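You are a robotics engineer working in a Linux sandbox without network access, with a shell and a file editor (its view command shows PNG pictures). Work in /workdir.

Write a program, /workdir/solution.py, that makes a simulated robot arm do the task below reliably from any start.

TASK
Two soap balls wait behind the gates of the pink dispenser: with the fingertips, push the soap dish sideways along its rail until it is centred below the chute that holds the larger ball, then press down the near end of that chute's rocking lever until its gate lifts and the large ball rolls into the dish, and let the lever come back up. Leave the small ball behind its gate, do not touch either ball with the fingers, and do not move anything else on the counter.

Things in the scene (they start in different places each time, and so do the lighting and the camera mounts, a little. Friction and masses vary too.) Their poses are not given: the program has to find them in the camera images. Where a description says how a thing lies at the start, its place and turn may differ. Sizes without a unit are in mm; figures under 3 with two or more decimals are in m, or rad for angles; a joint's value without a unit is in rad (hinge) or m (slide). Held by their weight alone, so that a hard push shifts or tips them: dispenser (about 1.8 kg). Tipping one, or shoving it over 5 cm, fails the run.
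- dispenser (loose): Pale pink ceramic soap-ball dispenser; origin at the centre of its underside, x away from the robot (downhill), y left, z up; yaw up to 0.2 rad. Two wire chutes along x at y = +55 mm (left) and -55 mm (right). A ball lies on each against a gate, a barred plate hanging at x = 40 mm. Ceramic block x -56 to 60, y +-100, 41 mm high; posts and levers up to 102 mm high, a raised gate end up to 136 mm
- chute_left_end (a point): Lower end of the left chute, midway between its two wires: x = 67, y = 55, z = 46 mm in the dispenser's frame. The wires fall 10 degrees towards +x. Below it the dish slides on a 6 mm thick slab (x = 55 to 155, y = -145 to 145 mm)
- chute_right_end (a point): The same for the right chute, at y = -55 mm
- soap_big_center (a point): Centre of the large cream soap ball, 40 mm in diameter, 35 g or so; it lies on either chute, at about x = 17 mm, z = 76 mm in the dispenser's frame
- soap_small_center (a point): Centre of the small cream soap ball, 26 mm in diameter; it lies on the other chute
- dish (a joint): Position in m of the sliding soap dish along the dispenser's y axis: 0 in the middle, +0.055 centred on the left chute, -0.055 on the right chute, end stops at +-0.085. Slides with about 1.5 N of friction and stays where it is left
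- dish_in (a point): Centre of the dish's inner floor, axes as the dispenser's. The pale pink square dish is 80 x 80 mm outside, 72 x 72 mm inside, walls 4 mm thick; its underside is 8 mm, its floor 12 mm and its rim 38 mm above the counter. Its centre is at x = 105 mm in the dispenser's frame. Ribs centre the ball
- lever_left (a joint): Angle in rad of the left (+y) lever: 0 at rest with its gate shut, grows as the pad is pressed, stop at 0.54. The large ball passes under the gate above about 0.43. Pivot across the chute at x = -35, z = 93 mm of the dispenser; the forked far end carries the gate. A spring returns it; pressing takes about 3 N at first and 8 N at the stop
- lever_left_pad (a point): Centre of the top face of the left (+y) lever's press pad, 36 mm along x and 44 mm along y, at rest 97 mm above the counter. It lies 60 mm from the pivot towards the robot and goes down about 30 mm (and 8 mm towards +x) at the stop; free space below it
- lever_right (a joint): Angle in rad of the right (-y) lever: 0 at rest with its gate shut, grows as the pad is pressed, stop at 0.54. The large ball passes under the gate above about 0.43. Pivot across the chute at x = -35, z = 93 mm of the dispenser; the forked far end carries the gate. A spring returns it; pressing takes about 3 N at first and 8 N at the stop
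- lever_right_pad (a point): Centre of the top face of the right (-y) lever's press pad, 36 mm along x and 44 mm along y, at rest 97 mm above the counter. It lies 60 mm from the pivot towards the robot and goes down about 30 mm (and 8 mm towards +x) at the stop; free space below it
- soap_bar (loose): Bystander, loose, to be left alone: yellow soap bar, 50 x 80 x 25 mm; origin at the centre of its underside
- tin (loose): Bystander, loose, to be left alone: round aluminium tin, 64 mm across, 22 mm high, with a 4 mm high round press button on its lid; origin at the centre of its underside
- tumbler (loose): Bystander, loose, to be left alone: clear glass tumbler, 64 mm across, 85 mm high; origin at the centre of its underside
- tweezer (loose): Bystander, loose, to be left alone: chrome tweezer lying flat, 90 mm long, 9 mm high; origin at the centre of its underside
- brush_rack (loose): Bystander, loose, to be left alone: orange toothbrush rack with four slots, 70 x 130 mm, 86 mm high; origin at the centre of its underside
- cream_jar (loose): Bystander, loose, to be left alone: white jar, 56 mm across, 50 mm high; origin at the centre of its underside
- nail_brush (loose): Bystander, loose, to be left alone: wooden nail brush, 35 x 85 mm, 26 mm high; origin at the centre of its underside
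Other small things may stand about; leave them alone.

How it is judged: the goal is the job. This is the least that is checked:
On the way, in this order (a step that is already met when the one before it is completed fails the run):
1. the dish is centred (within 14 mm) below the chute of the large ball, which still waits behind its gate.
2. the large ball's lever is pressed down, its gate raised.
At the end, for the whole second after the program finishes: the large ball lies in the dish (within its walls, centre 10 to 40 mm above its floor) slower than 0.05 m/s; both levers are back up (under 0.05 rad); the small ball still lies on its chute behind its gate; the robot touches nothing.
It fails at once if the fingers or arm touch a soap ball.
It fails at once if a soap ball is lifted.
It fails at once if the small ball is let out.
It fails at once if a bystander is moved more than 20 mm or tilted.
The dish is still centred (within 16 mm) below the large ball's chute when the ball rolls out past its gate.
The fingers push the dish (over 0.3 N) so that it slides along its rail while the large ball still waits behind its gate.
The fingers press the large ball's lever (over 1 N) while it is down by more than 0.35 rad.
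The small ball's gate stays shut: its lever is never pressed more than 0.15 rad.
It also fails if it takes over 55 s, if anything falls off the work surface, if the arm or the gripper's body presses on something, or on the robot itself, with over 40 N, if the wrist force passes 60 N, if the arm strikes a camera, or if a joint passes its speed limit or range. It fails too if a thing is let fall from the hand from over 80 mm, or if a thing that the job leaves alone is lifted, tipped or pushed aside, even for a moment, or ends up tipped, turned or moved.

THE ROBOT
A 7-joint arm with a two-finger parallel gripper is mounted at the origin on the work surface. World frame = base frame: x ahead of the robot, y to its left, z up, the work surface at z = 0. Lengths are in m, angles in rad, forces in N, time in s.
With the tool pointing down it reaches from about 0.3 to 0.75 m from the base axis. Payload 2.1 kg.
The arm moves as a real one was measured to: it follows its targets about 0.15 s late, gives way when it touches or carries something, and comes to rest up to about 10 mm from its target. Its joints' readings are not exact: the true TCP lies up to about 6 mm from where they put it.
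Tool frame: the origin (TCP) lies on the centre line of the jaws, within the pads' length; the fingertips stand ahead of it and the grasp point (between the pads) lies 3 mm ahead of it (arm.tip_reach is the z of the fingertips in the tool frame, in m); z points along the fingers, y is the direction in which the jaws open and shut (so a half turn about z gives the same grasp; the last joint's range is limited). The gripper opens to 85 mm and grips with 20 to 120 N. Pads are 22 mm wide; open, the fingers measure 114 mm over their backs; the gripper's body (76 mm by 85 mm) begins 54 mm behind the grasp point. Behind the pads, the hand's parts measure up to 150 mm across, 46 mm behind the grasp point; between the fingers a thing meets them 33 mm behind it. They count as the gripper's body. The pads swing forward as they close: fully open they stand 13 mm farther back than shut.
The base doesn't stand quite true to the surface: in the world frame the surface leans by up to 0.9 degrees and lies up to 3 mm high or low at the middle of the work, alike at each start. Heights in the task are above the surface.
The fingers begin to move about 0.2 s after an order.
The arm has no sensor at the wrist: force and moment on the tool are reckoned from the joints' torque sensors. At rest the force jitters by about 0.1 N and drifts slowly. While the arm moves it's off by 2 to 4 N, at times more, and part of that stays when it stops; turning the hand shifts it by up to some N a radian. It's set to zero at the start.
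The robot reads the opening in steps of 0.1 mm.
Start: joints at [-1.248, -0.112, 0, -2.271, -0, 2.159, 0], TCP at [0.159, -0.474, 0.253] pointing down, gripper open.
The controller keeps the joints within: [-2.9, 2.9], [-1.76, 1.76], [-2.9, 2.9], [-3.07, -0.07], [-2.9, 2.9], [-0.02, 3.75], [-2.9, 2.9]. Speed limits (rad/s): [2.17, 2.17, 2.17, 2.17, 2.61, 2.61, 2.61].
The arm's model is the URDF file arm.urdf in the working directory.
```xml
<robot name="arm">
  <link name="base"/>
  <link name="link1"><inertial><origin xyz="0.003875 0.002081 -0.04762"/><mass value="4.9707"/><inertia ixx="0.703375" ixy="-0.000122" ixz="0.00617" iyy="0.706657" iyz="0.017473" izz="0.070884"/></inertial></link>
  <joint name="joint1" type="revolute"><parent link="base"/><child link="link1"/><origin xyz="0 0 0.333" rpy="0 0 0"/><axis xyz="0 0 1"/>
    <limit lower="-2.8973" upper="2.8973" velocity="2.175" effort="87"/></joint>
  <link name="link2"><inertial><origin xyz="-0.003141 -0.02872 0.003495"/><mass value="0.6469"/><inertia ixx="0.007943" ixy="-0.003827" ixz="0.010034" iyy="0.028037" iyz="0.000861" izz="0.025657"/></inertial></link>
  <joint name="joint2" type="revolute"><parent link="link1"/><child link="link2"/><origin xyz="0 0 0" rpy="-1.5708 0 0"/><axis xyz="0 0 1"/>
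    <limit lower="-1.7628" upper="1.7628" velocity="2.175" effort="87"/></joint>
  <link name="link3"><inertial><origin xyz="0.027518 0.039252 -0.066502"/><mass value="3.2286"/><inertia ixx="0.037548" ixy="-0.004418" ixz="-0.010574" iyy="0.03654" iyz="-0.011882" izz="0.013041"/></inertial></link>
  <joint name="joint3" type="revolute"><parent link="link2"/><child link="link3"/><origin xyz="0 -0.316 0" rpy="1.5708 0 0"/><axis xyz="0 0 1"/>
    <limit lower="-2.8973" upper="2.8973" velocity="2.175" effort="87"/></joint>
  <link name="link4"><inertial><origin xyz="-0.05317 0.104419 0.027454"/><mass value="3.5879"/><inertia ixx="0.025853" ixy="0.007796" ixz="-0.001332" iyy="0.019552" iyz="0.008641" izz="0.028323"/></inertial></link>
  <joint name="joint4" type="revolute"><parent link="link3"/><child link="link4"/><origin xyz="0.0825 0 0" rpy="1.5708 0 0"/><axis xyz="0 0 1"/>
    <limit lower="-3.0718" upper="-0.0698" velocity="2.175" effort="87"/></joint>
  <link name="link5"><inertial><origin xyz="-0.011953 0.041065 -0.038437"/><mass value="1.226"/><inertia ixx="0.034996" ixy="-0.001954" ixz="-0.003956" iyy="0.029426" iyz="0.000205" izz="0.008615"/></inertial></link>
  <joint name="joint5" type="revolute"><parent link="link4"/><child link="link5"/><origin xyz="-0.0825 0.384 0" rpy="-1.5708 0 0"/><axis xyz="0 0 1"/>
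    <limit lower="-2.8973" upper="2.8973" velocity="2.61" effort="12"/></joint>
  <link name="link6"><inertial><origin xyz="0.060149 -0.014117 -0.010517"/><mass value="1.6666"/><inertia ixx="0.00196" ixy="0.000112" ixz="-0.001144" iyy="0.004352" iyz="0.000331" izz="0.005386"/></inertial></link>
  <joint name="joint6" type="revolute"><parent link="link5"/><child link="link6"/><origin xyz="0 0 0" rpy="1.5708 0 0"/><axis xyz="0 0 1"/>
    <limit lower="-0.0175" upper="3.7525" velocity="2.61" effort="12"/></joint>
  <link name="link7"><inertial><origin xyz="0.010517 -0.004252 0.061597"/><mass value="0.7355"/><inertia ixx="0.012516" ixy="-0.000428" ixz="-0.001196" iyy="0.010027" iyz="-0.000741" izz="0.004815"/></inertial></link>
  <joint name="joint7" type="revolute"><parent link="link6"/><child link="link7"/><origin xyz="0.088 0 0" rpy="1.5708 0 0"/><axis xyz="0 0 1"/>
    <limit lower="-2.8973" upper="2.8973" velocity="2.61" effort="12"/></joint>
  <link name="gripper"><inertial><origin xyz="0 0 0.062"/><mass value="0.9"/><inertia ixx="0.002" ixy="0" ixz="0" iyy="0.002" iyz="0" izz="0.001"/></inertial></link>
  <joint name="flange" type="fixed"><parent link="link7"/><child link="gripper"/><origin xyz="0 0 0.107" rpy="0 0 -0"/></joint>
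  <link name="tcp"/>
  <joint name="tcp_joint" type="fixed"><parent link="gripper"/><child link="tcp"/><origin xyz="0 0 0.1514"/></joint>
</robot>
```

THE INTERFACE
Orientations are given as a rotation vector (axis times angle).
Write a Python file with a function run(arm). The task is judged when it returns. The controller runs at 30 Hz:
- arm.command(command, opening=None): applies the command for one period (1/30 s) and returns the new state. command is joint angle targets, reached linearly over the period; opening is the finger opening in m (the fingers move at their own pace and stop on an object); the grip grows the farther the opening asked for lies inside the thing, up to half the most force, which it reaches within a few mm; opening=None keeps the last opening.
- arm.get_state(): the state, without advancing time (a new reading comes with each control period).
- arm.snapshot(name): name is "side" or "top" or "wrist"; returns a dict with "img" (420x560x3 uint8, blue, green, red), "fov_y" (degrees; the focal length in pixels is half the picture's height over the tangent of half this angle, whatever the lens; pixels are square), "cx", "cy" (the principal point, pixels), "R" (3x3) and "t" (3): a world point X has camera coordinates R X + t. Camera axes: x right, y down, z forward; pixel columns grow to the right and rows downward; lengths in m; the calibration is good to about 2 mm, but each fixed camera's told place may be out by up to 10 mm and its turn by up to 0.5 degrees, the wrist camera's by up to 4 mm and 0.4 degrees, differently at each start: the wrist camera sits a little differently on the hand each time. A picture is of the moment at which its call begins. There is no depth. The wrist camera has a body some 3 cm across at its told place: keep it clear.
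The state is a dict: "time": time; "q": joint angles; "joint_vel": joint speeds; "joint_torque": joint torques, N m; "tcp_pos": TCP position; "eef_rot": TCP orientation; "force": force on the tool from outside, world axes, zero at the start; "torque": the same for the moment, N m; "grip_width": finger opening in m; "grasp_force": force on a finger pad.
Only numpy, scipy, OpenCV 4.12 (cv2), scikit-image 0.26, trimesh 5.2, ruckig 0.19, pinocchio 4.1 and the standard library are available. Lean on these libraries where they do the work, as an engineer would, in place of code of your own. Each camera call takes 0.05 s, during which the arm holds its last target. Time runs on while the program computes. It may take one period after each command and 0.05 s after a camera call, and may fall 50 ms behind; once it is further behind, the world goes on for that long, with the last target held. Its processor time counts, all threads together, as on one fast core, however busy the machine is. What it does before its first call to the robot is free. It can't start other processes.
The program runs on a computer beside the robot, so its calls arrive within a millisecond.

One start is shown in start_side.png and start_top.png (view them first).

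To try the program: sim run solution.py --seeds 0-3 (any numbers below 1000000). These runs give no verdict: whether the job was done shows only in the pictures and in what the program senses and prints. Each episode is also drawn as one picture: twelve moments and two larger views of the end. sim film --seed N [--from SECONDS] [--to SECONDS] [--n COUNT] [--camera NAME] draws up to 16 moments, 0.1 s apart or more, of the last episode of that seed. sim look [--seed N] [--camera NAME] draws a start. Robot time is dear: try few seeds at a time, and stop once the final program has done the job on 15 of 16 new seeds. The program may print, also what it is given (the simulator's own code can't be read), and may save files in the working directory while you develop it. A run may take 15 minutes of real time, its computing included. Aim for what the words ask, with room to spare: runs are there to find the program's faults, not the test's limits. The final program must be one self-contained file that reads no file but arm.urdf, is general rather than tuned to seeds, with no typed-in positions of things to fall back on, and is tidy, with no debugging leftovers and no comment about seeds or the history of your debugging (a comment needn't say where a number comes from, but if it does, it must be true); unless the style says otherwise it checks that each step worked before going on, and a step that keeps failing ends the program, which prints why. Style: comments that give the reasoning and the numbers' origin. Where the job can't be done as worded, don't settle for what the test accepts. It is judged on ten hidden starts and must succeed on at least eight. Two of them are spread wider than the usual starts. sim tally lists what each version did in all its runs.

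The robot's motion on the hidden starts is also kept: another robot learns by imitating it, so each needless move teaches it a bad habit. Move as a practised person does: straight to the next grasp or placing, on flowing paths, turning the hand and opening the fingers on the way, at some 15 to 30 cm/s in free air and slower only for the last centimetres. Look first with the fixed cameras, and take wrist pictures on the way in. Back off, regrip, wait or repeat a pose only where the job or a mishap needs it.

View /workdir/start_side.png

View /workdir/start_top.png

```bash
cd /workdir; ls -la; sim --help; nproc; python3 --version
```

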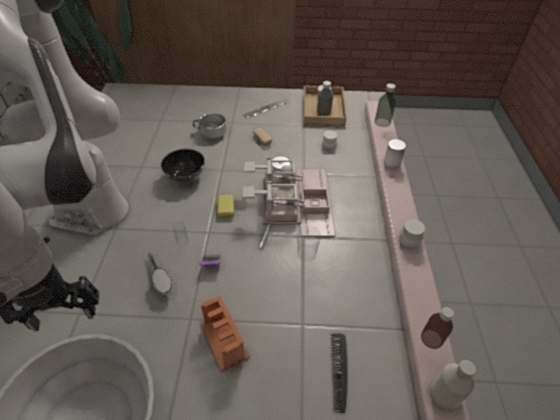

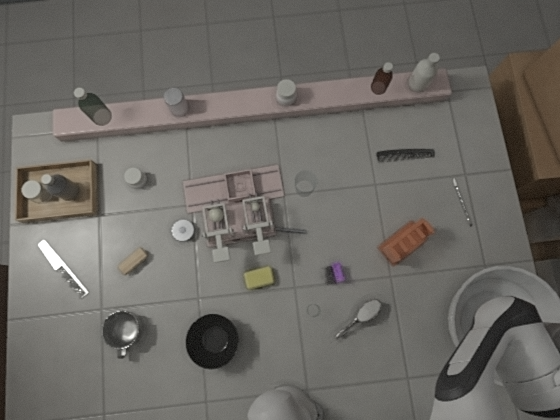

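```text
total 616
drwxr-xr-x  3 agent agent   4096 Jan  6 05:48 .
drwxr-xr-x 23 root  root    4096 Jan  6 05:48 ..
-rw-r--r--  1 agent agent   3563 Jan  1  1970 arm.urdf
drwxr-xr-x  2 agent agent   4096 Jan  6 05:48 pics
-rw-r--r--  1 agent agent 310290 Jan  1  1970 start_side.png
-rw-r--r--  1 agent agent 300325 Jan  1  1970 start_top.png
usage: sim [-h] {run,look,film,tally} ...

positional arguments:
  {run,look,film,tally}

options:
  -h, --help            show this help message and exit
4
Python 3.13.15
```

```bash
cd /workdir; sim run --help; sim look --help; sim film --help; ls pics; python3 -c "
import cv2
a=cv2.imread('start_top.png');b=cv2.imread('start_side.png');print(a.shape)
a=cv2.resize(a[150:290,165:325],None,fx=5,fy=5,interpolation=cv2.INTER_CUBIC);b=cv2.resize(b[130:270,210:370],None,fx=5,fy=5,interpolation=cv2.INTER_CUBIC)
cv2.imwrite('/tmp/z.png',cv2.hconcat([a,b]))"
```

View /tmp/z.png

```text
usage: sim run [-h] [--seeds SEEDS] [--film] program

positional arguments:
  program

options:
  -h, --help     show this help message and exit
  --seeds SEEDS
  --film
usage: sim look [-h] [--seed SEED] [--camera CAMERA]

options:
  -h, --help       show this help message and exit
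  --seed SEED
  --camera CAMERA
usage: sim film [-h] [--seed SEED] [--from START] [--to STOP] [--n N]
                [--camera CAMERA]

options:
  -h, --help       show this help message and exit
  --seed SEED
  --from START
  --to STOP
  --n N
  --camera CAMERA
(420, 560, 3)
```

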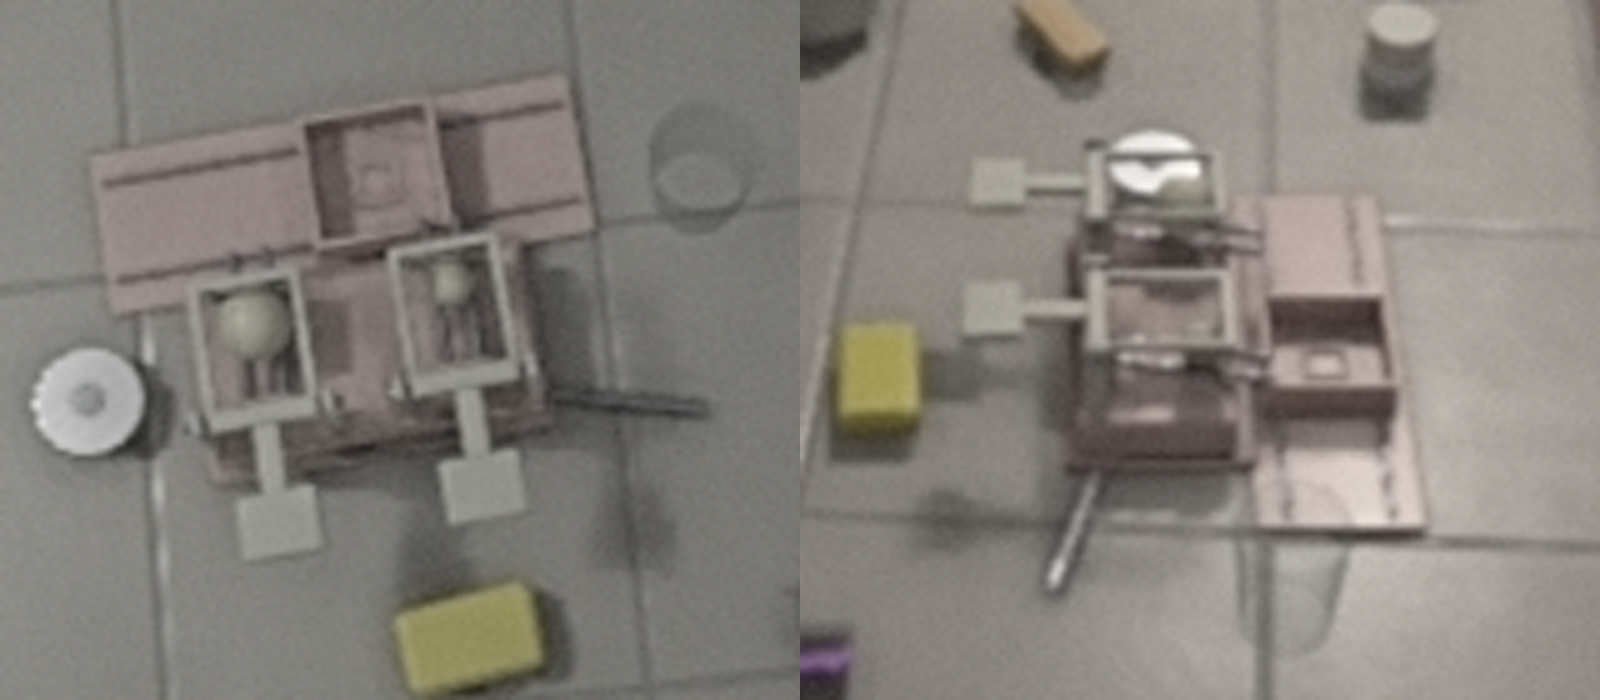

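```bash
cd /workdir; for s in 0 1 2 3 4 5 6 7 8 9 10 11; do sim look --seed $s --camera top; done; sim look --seed 0 --camera wrist; ls pics; sim tally
```

```text
picture: /workdir/pics/look_1.png
picture: /workdir/pics/look_2.png
picture: /workdir/pics/look_3.png
picture: /workdir/pics/look_4.png
picture: /workdir/pics/look_5.png
picture: /workdir/pics/look_6.png
picture: /workdir/pics/look_7.png
picture: /workdir/pics/look_8.png
picture: /workdir/pics/look_9.png
picture: /workdir/pics/look_10.png
picture: /workdir/pics/look_11.png
picture: /workdir/pics/look_12.png
picture: /workdir/pics/look_13.png
look_1.png
look_10.png
look_11.png
look_12.png
look_13.png
look_2.png
look_3.png
look_4.png
look_5.png
look_6.png
look_7.png
look_8.png
look_9.png
no runs yet
```

```bash
cd /workdir; python3 -c "
import cv2
I=[cv2.imread(f'pics/look_{i}.png') for i in range(1,13)];print(I[0].shape)
cv2.imwrite('/tmp/z.png',cv2.vconcat([cv2.hconcat(I[i:i+3]) for i in range(0,12,3)]))"
```

View /tmp/z.png

View /workdir/pics/look_13.png

```text
(420, 560, 3)
```

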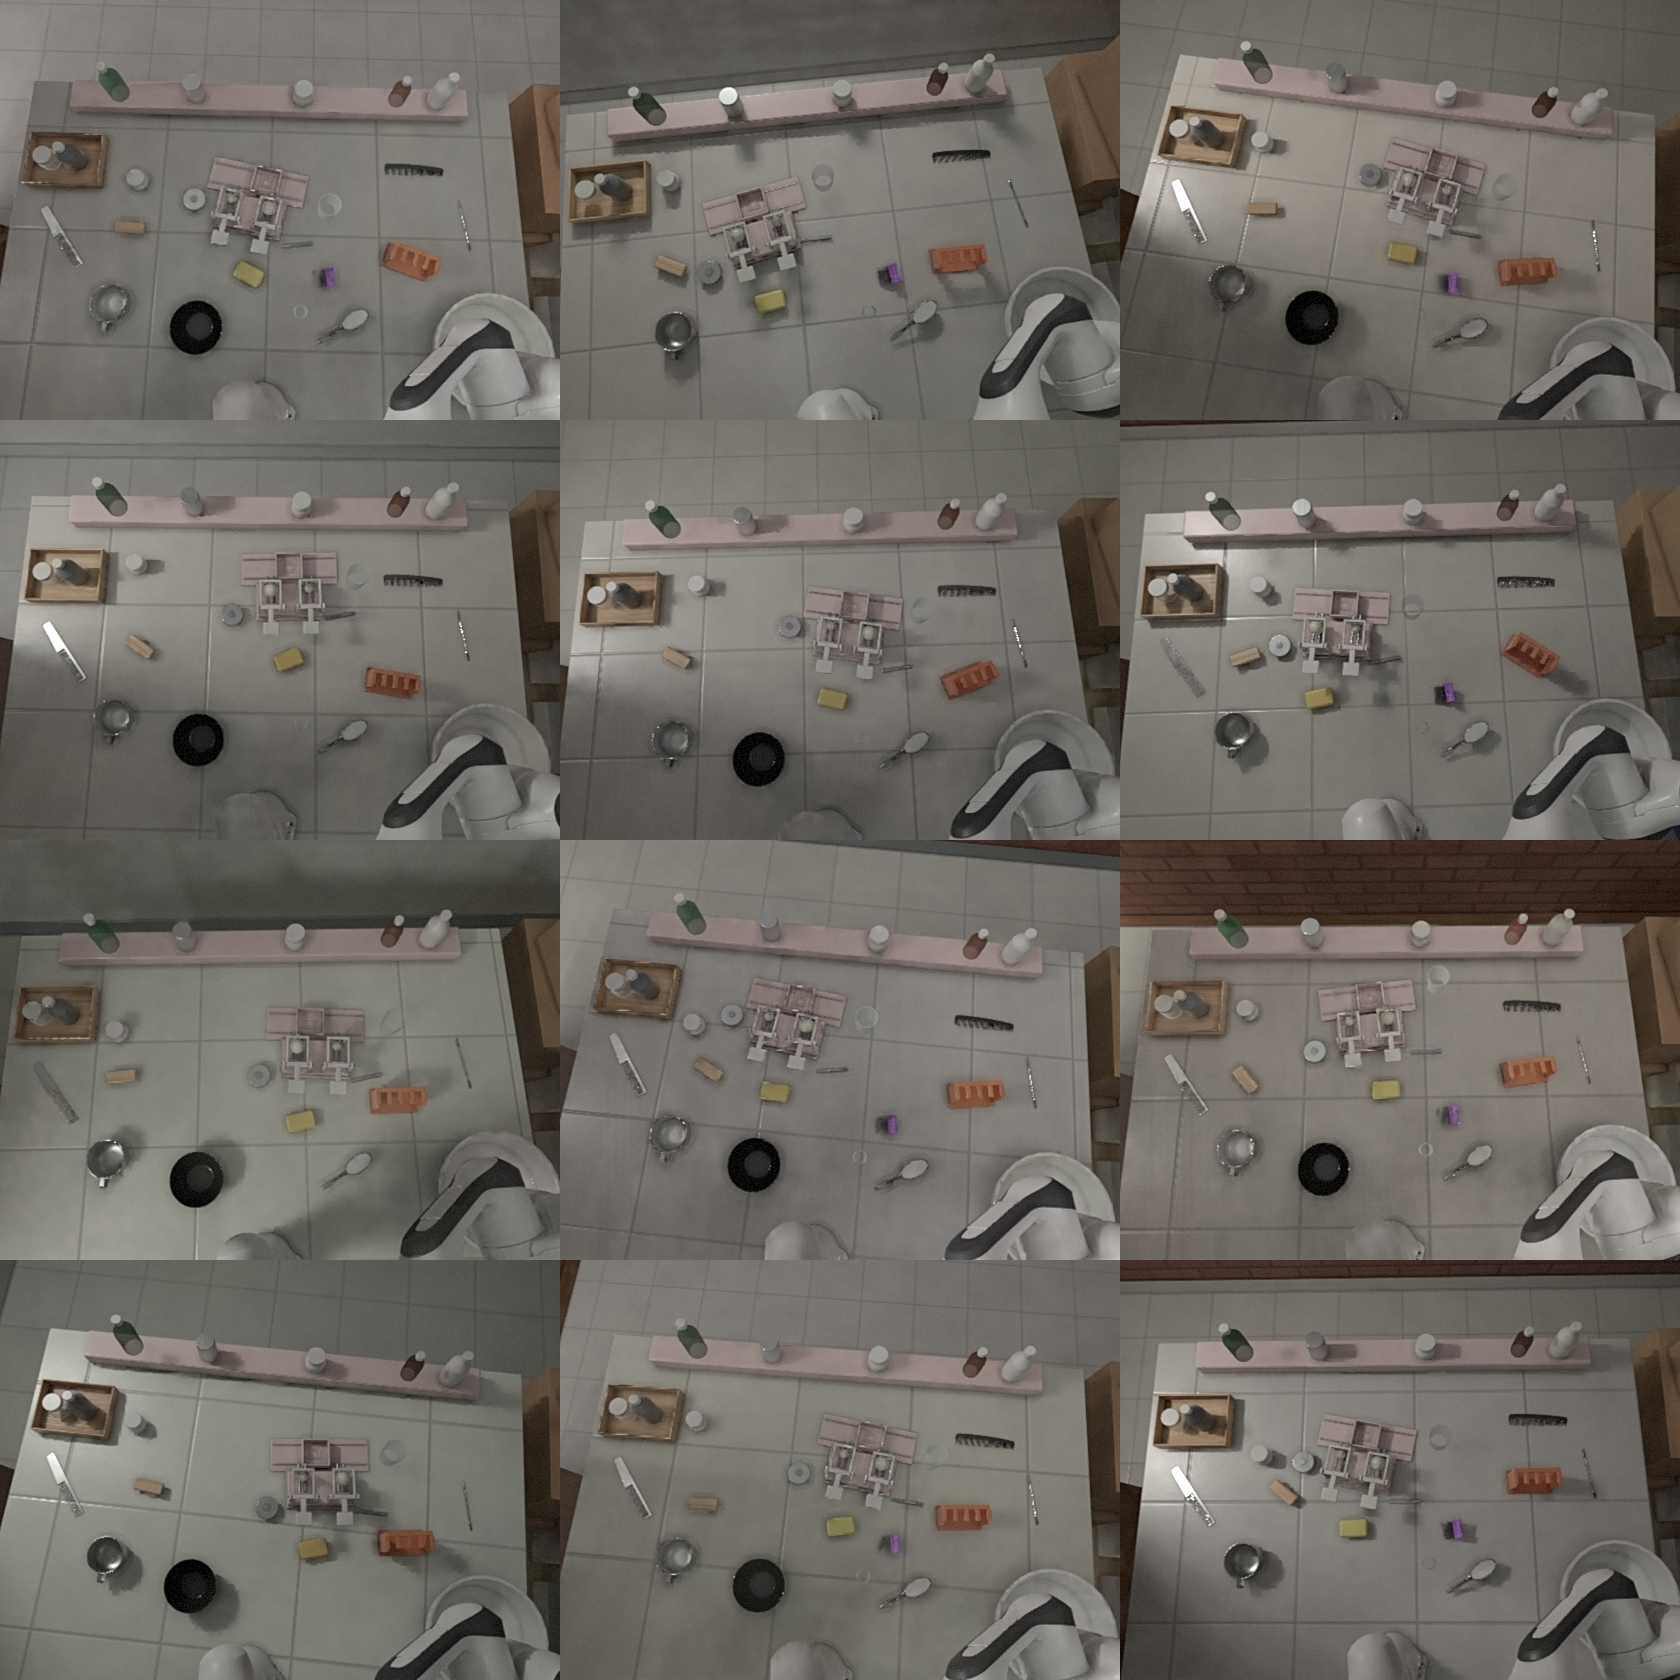

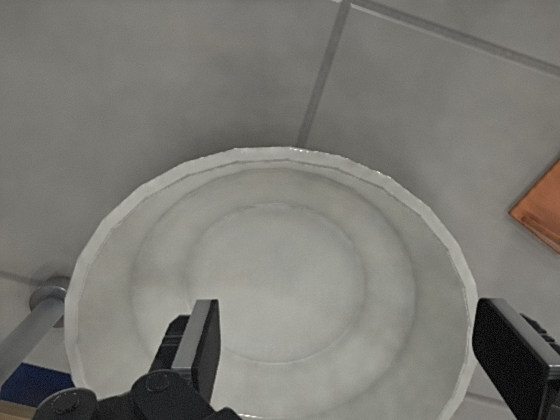

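```bash
cd /workdir; mkdir -p dev data; cat > dev/probe0.py <<'E'
import pickle, glob, numpy as np
def run(arm):
    d={n:arm.snapshot(n) for n in ("top","side","wrist")}
    d['state']=arm.get_state()
    k=len(glob.glob('/workdir/data/p0_*'))
    import hashlib
    pickle.dump(d,open('/workdir/data/p0_%s.pkl'%hashlib.md5(d['top']['img'].tobytes()).hexdigest()[:6],'wb'))
    np.set_printoptions(precision=4,suppress=True)
    print(hashlib.md5(d['top']['img'].tobytes()).hexdigest()[:6], arm.tip_reach, [a for a in dir(arm) if a[0]!='_'])
    for n in ("top","side","wrist"):
        s=d[n];R=np.array(s['R']);print(n,s['fov_y'],s['cx'],s['cy'],-R.T@s['t'],R[2])
    print(d['state'])
E
sim run dev/probe0.py --seeds 0-3
```

```text
seed 0: ran (1.45 s)
  peaks (forces smoothed over 0.04 s; joint_speed as a share of its limit): {'wrist_N': 0.05, 'joint_speed': 0.0}
  printed:
    694a0c 0.022 ['IKError', 'command', 'get_state', 'snapshot', 'tip_reach']
    top 53.14234405001367 276.1270241262832 210.29080413144916 [ 0.2716 -0.0473  1.212 ] [ 0.2233  0.0131 -0.9747]
    side 54.315174598269756 275.13165303791664 201.71018691361039 [ 0.5465 -0.8424  0.9073] [-0.0163  0.7002 -0.7137]
    wrist 51.21175937074753 284.2371421292367 208.7450104390642 [ 0.116  -0.4043  0.3734] [ 0.0983 -0.2933 -0.9509]
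    {'time': 0.15, 'q': array([-1.248 , -0.1124,  0.    , -2.272 , -0.    ,  2.159 ,  0.    ]), 'joint_vel': array([-0.0011,  0.0009, -0.0001,  0.0006,  0.0005, -0.0016, -0.0012]), 'joint_torque': array([ -0.2973, -25.78  ,  -0.4252,  22.6527,   0.593 ,   2.5058,
            -0.0053]), 'tcp_pos': array([ 0.1585, -0.4737,  0.2531]), 'eef_rot': array([-2.5493,  1.8354,  0.0008]), 'force': array([0.0119, 0.0155, 0.0017]), 'torque': array([ 0.003 , -0.0008, -0.0024]), 'grasp_force': 0.0, 'grip_width': 0.08536}
seed 1: ran (1.45 s)
  peaks (forces smoothed over 0.04 s; joint_speed as a share of its limit): {'wrist_N': 0.05, 'joint_speed': 0.0}
  printed:
    6e3175 0.022 ['IKError', 'command', 'get_state', 'snapshot', 'tip_reach']
    top 53.14234405001367 276.1270241262832 210.29080413144916 [ 0.2662 -0.0249  1.191 ] [ 0.23   -0.009  -0.9732]
    side 54.315174598269756 275.13165303791664 201.71018691361039 [ 0.5631 -0.8453  0.9037] [-0.0415  0.7081 -0.7049]
    wrist 51.21175937074753 284.2371421292367 208.7450104390642 [ 0.116  -0.4043  0.3734] [ 0.0983 -0.2933 -0.9509]
    {'time': 0.15, 'q': array([-1.248 , -0.1124,  0.    , -2.272 , -0.    ,  2.159 , -0.    ]), 'joint_vel': array([ 0.0005, -0.0014, -0.    ,  0.0008,  0.0015, -0.0001,  0.0002]), 'joint_torque': array([ -0.2609, -25.7992,  -0.419 ,  22.6785,   0.5694,   2.561 ,
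             0.0034]), 'tcp_pos': array([ 0.1585, -0.4737,  0.2532]), 'eef_rot': array([-2.5493,  1.8354,  0.0007]), 'force': array([-0.0128, -0.0011,  0.0132]), 'torque': array([-0.0001,  0.0014, -0.0078]), 'grasp_force': 0.0, 'grip_width': 0.08536}
seed 2: ran (1.45 s)
  peaks (forces smoothed over 0.04 s; joint_speed as a share of its limit): {'wrist_N': 0.05, 'joint_speed': 0.0}
  printed:
    87c119 0.022 ['IKError', 'command', 'get_state', 'snapshot', 'tip_reach']
    top 53.14234405001367 276.1270241262832 210.29080413144916 [ 0.2674 -0.0555  1.1963] [ 0.2267  0.0438 -0.973 ]
    side 54.315174598269756 275.13165303791664 201.71018691361039 [ 0.5492 -0.832   0.9126] [-0.0131  0.7134 -0.7006]
    wrist 51.21175937074753 284.2371421292367 208.7450104390642 [ 0.116  -0.4043  0.3734] [ 0.0983 -0.2933 -0.9509]
    {'time': 0.15, 'q': array([-1.248 , -0.1124,  0.    , -2.272 ,  0.    ,  2.159 ,  0.    ]), 'joint_vel': array([-0.0021,  0.0021,  0.0014,  0.0015, -0.001 , -0.0003, -0.0027]), 'joint_torque': array([ -0.2827, -25.8384,  -0.4228,  22.6903,   0.5497,   2.5525,
            -0.0107]), 'tcp_pos': array([ 0.1585, -0.4737,  0.2531]), 'eef_rot': array([-2.5493,  1.8354,  0.0008]), 'force': array([-0.0395, -0.0375, -0.039 ]), 'torque': array([ 0.0096, -0.007 ,  0.0004]), 'grasp_force': 0.0, 'grip_width': 0.08536}
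seed 3: ran (1.45 s)
  peaks (forces smoothed over 0.04 s; joint_speed as a share of its limit): {'wrist_N': 0.05, 'joint_speed': 0.0}
  printed:
    c6abb6 0.022 ['IKError', 'command', 'get_state', 'snapshot', 'tip_reach']
    top 53.14234405001367 276.1270241262832 210.29080413144916 [ 0.2957 -0.0592  1.2286] [ 0.1833  0.0164 -0.9829]
    side 54.315174598269756 275.13165303791664 201.71018691361039 [ 0.5639 -0.828   0.9023] [-0.0334  0.7023 -0.7111]
    wrist 51.21175937074753 284.2371421292367 208.7450104390642 [ 0.116  -0.4043  0.3734] [ 0.0983 -0.2933 -0.9509]
    {'time': 0.15, 'q': array([-1.248 , -0.1124,  0.    , -2.272 , -0.    ,  2.159 , -0.    ]), 'joint_vel': array([-0.0009,  0.0003,  0.0012,  0.0016,  0.0018,  0.0003,  0.0004]), 'joint_torque': array([ -0.2335, -25.8042,  -0.3739,  22.6844,   0.587 ,   2.5175,
            -0.0383]), 'tcp_pos': array([ 0.1585, -0.4737,  0.2531]), 'eef_rot': array([-2.5493,  1.8353,  0.0008]), 'force': array([-0.0927, -0.0085, -0.0276]), 'torque': array([-0.0004,  0.0102, -0.0069]), 'grasp_force': 0.0, 'grip_width': 0.08536}
4 run
```

```bash
cd /workdir; cat > dev/rect.py <<'E'
import pickle,glob,cv2,numpy as np
def K(s):
    f=210/np.tan(np.radians(s['fov_y'])/2);return np.array([[f,0,s['cx']],[0,f,s['cy']],[0,0,1]])
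rows=[]
for f in sorted(glob.glob('data/p0_*')):
    d=pickle.load(open(f,'rb'));r=[]
    for n in('top','side'):
        s=d[n];R=np.array(s['R']);t=np.array(s['t'])
        # pixel(u,v)-> x=.85-v*.0015 ; y=.35-u*.0015
        A=np.array([[0,-.0015,.85],[-.0015,0,.35],[0,0,.006]])
        H=K(s)@(R@A+np.outer(t,[0,0,1]))
        im=cv2.warpPerspective(s['img'],H,(460,400),flags=cv2.INTER_CUBIC|cv2.WARP_INVERSE_MAP)
        g=cv2.GaussianBlur(im.astype(np.float32),(0,0),1)+5
        p=np.log(g[...,2]/g[...,1]);p-=np.median(p)
        r+=[im,cv2.cvtColor(np.clip(p*600+60,0,255).astype(np.uint8),cv2.COLOR_GRAY2BGR)]
    rows.append(cv2.hconcat(r))
cv2.imwrite('/tmp/z.png',cv2.vconcat(rows))
E
python3 dev/rect.py
```

View /tmp/z.png

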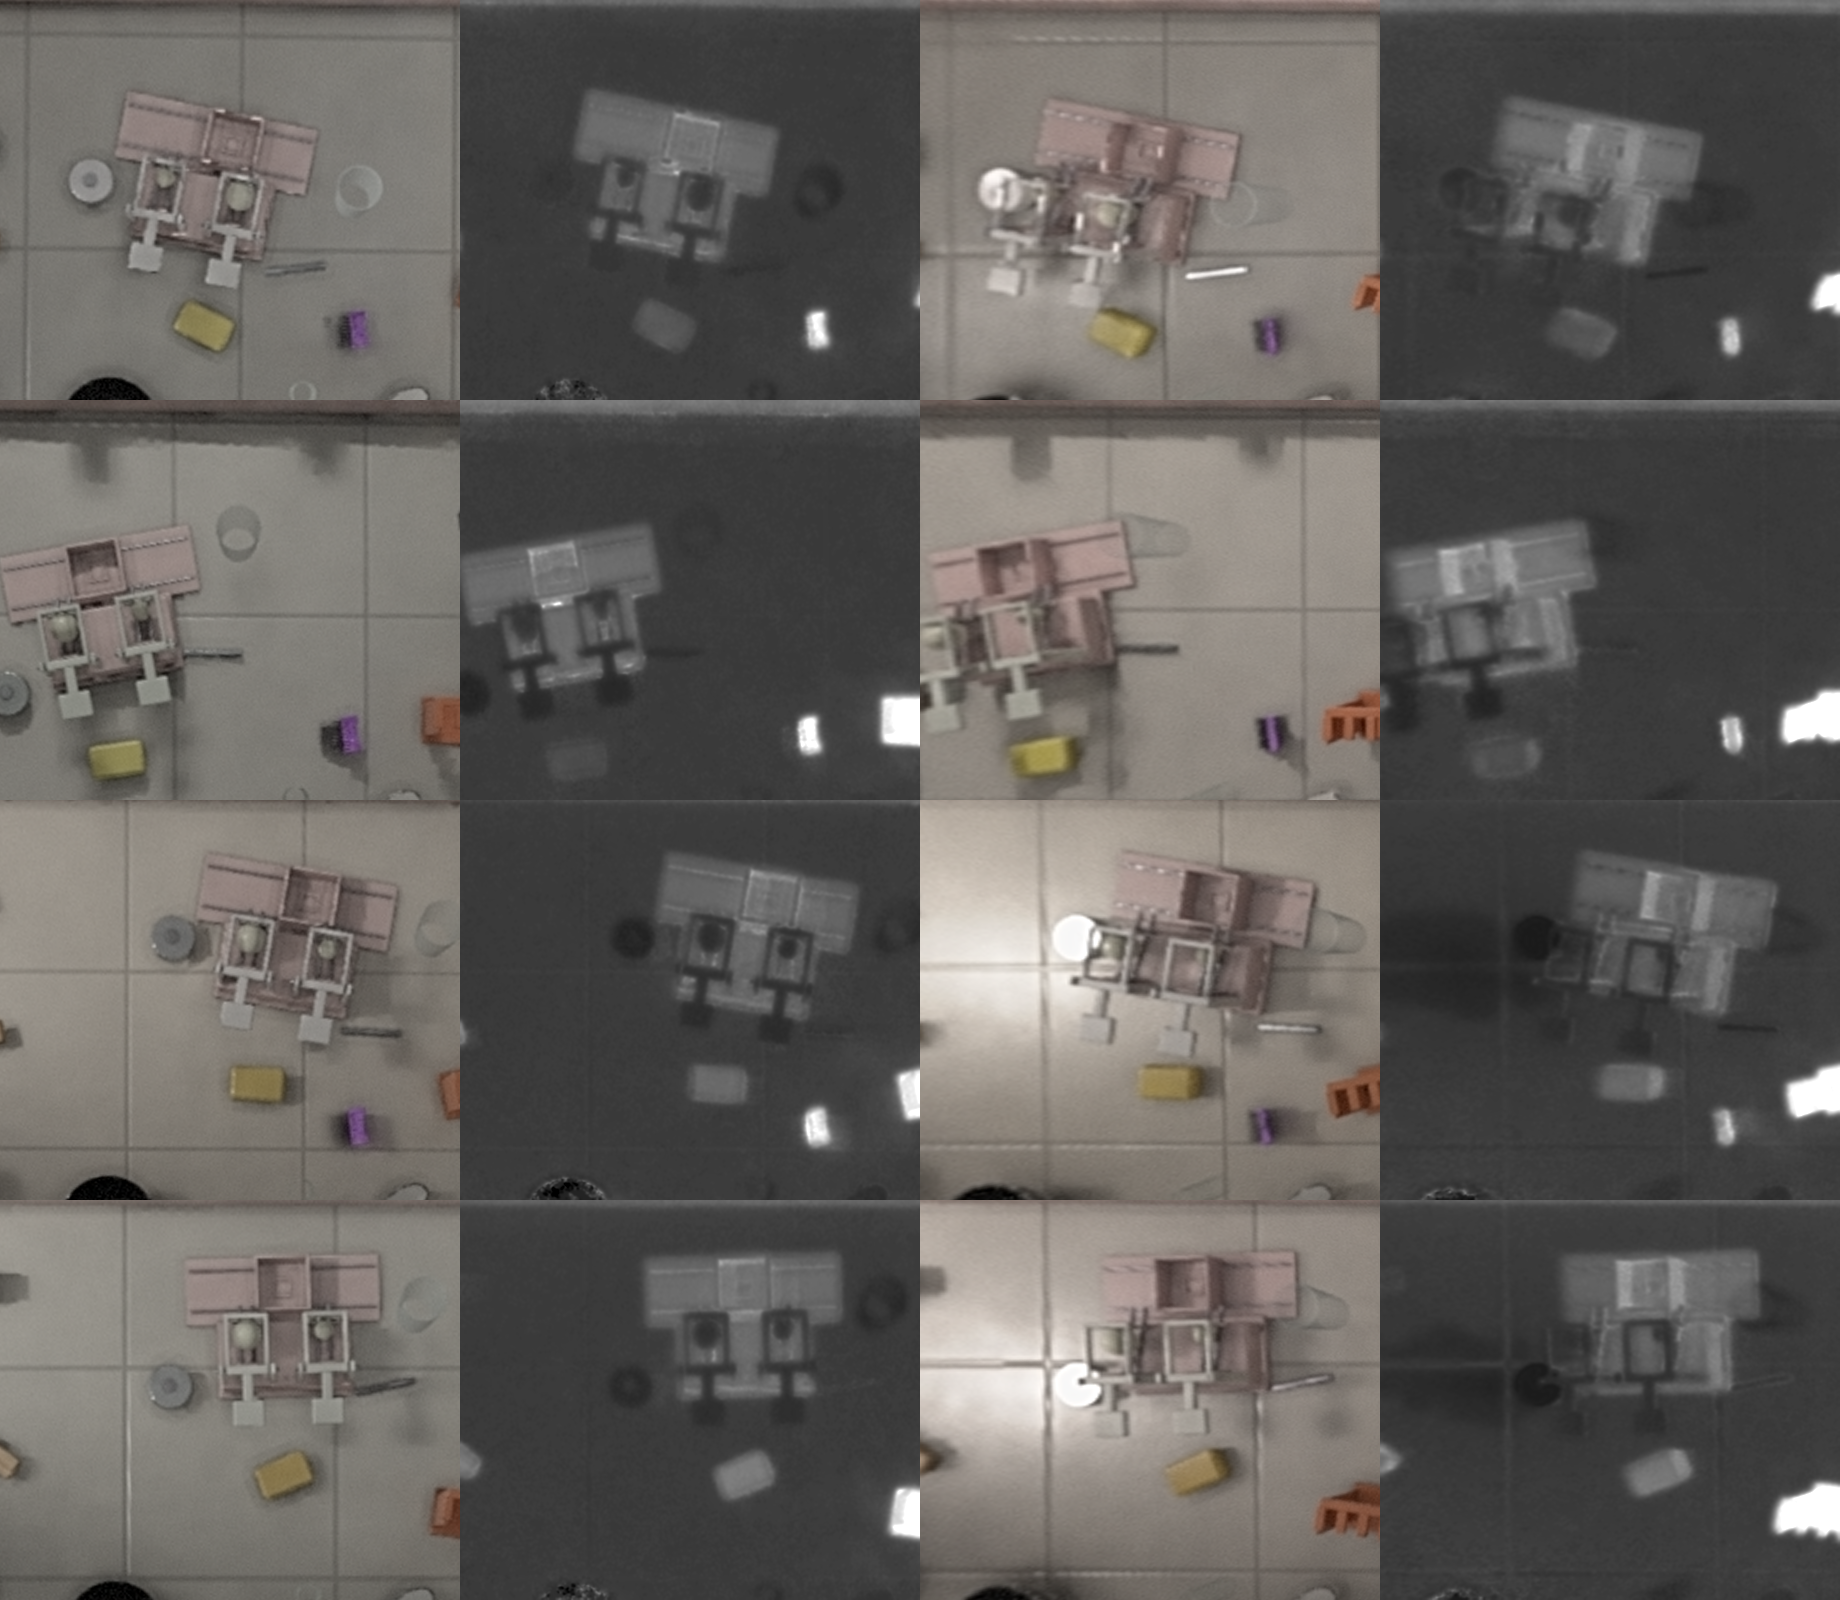

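```bash
cd /workdir; cat > dev/probe1.py <<'E'
import pickle, hashlib, numpy as np, cv2, pinocchio as pin
from scipy.spatial.transform import Rotation as Rot
def K(s):
    f=210/np.tan(np.radians(s['fov_y'])/2);return np.array([[f,0,s['cx']],[0,f,s['cy']],[0,0,1]])
def coarse(s):
    R=np.array(s['R']);t=np.array(s['t']);c=.004
    A=np.array([[c,0,.2],[0,c,-.5],[0,0,.006]])
    H=K(s)@(R@A+np.outer(t,[0,0,1]))
    g=cv2.GaussianBlur(s['img'].astype(np.float32),(0,0),1)+5
    p=np.log(g[...,2]/g[...,1])
    p=cv2.warpPerspective(p,H,(170,250),flags=cv2.INTER_LINEAR|cv2.WARP_INVERSE_MAP)
    p=np.clip(p-np.median(p),0,.1)
    best=(-1,)
    X,Y=np.meshgrid(np.arange(-25,26)*c,np.arange(-48,49)*c)
    for a in np.arange(-.4,.41,.03):
        x=np.cos(a)*X+np.sin(a)*Y;y=-np.sin(a)*X+np.cos(a)*Y
        T=((abs(x)<.05)&(abs(y)<.145)|(x<0)&(abs(y)<.1)&(abs(abs(y)-.055)>.03)).astype(np.float32)
        _,v,_,l=cv2.minMaxLoc(cv2.matchTemplate(p,T,cv2.TM_CCOEFF_NORMED))
        if v>best[0]:best=(v,.2+(l[0]+25)*c-.105*np.cos(a),-.5+(l[1]+48)*c-.105*np.sin(a),a)
    return best
m=pin.buildModelFromUrdf('/workdir/arm.urdf');D=m.createData();F=m.getFrameId('tcp')
def ik(p,q):
    Rt=Rot.from_euler('z',p[3]).as_matrix()@np.diag([1,-1,-1.])
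    q=q.copy()
    for i in range(4):
        J=pin.computeFrameJacobian(m,D,q,F,pin.LOCAL_WORLD_ALIGNED);pin.framesForwardKinematics(m,D,q);M=D.oMf[F]
        e=np.r_[p[:3]-M.translation,pin.log3(Rt@M.rotation.T)]
        idx=[0,1,3,4,5,6]
        q[idx]+=np.linalg.solve(J[:,idx],e)
    return q
def run(arm):
    d={n:arm.snapshot(n) for n in ("top","side","wrist")}
    v,x,y,a=coarse(d['top']);print(v,x,y,a)
    d['coarse']=(x,y,a);d['log']=[];d['pics']=[]
    s=arm.get_state();q=np.array(s['q']);R=Rot.from_rotvec(s['eef_rot']).as_matrix()
    p=np.r_[s['tcp_pos'],np.arctan2(R[1,0],R[0,0])]
    W=lambda u,v,z:np.array([x+np.cos(a)*u-np.sin(a)*v,y+np.sin(a)*u+np.cos(a)*v,z,a])
    def pic():d['pics'].append((arm.get_state(),arm.snapshot('wrist')))
    def go(g,T,shots=(),hold=20):
        nonlocal p,q
        n=int(T*30)
        for i in range(1,n+1+hold):
            u=min(1,i/n);c=p+(g-p)*(10*u**3-15*u**4+6*u**5);q=ik(c,q);s=arm.command(q,0.0);d['log'].append((c,q,s))
            if i in [int(k*n) for k in shots]:pic()
        p=g;pic();print(np.round((s['tcp_pos']-g[:3])*1000,1),np.round(s['force'],1))
    go(W(.11,0,.22),3.5,(.55,.65,.75))
    go(W(.115,0,.10),1.2,(.5,))
    go(W(.115,0.04,.10),1.)
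    go(W(.11,0.04,.2),1.,hold=0)
    go(W(-.095,0.055,.17),1.5)
    d['side2']=arm.snapshot('side');d['top2']=arm.snapshot('top')
    pickle.dump(d,open('/workdir/data/p1_%s.pkl'%hashlib.md5(d['top']['img'].tobytes()).hexdigest()[:6],'wb'))
E
python3 -c "
import sys,glob,pickle;sys.path.insert(0,'dev');import probe1
for f in sorted(glob.glob('data/p0*')):print(f,probe1.coarse(pickle.load(open(f,'rb'))['top']))"; sim run dev/probe1.py --seeds 1-2
```

```text
data/p0_694a0c.pkl (0.879011869430542, np.float64(0.5368895553126867), np.float64(0.04383018397253256), np.float64(-0.18999999999999984))
data/p0_6e3175.pkl (0.8468520641326904, np.float64(0.48851359947449624), np.float64(0.18223585334796544), np.float64(0.17000000000000048))
data/p0_87c119.pkl (0.8303441405296326, np.float64(0.5963411352455591), np.float64(-0.07927158830550417), np.float64(-0.1599999999999998))
data/p0_c6abb6.pkl (0.8471221327781677, np.float64(0.6190052499562502), np.float64(-0.07495001749991255), np.float64(-0.009999999999999676))
seed 1: ran (12.87 s)
  peaks (forces smoothed over 0.04 s; joint_speed as a share of its limit): {'wrist_N': 2.74, 'joint_speed': 0.49}
  printed:
    0.8468520641326904 0.48851359947449624 0.18223585334796544 0.17000000000000048
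    [-1.6 -0.2 -0.4] [ 0.8  6.7 -2. ]
    [-5.  -1.1 -0.8] [0.  4.9 1. ]
    [-6.1 -2.9  1.9] [0.8 4.5 1. ]
    [ 3.5  0.7 -2.2] [1.9 4.3 1.5]
    [-0.4 -2.  -2.2] [ 3.4  5.4 -0.4]
seed 2: ran (12.87 s)
  peaks (forces smoothed over 0.04 s; joint_speed as a share of its limit): {'wrist_N': 2.25, 'joint_speed': 0.52}
  printed:
    0.8303441405296326 0.5963411352455591 -0.07927158830550417 -0.1599999999999998
    [-1.8  1.4 -0.2] [-0.  -0.   1.8]
    [-5.2  2.1 -0.8] [-0.5  0.3  1.8]
    [-6.5  0.9  0.1] [-0.9  1.1 -0.6]
    [ 3.5 -0.1 -2. ] [-0.7 -0.5 -0.2]
    [-0.8 -0.8 -2.4] [ 1.5 -0.3 -0.6]
seed 1 drawn, picture: /workdir/pics/film_6_1.png
seed 2 drawn, picture: /workdir/pics/film_6_2.png
2 run
```

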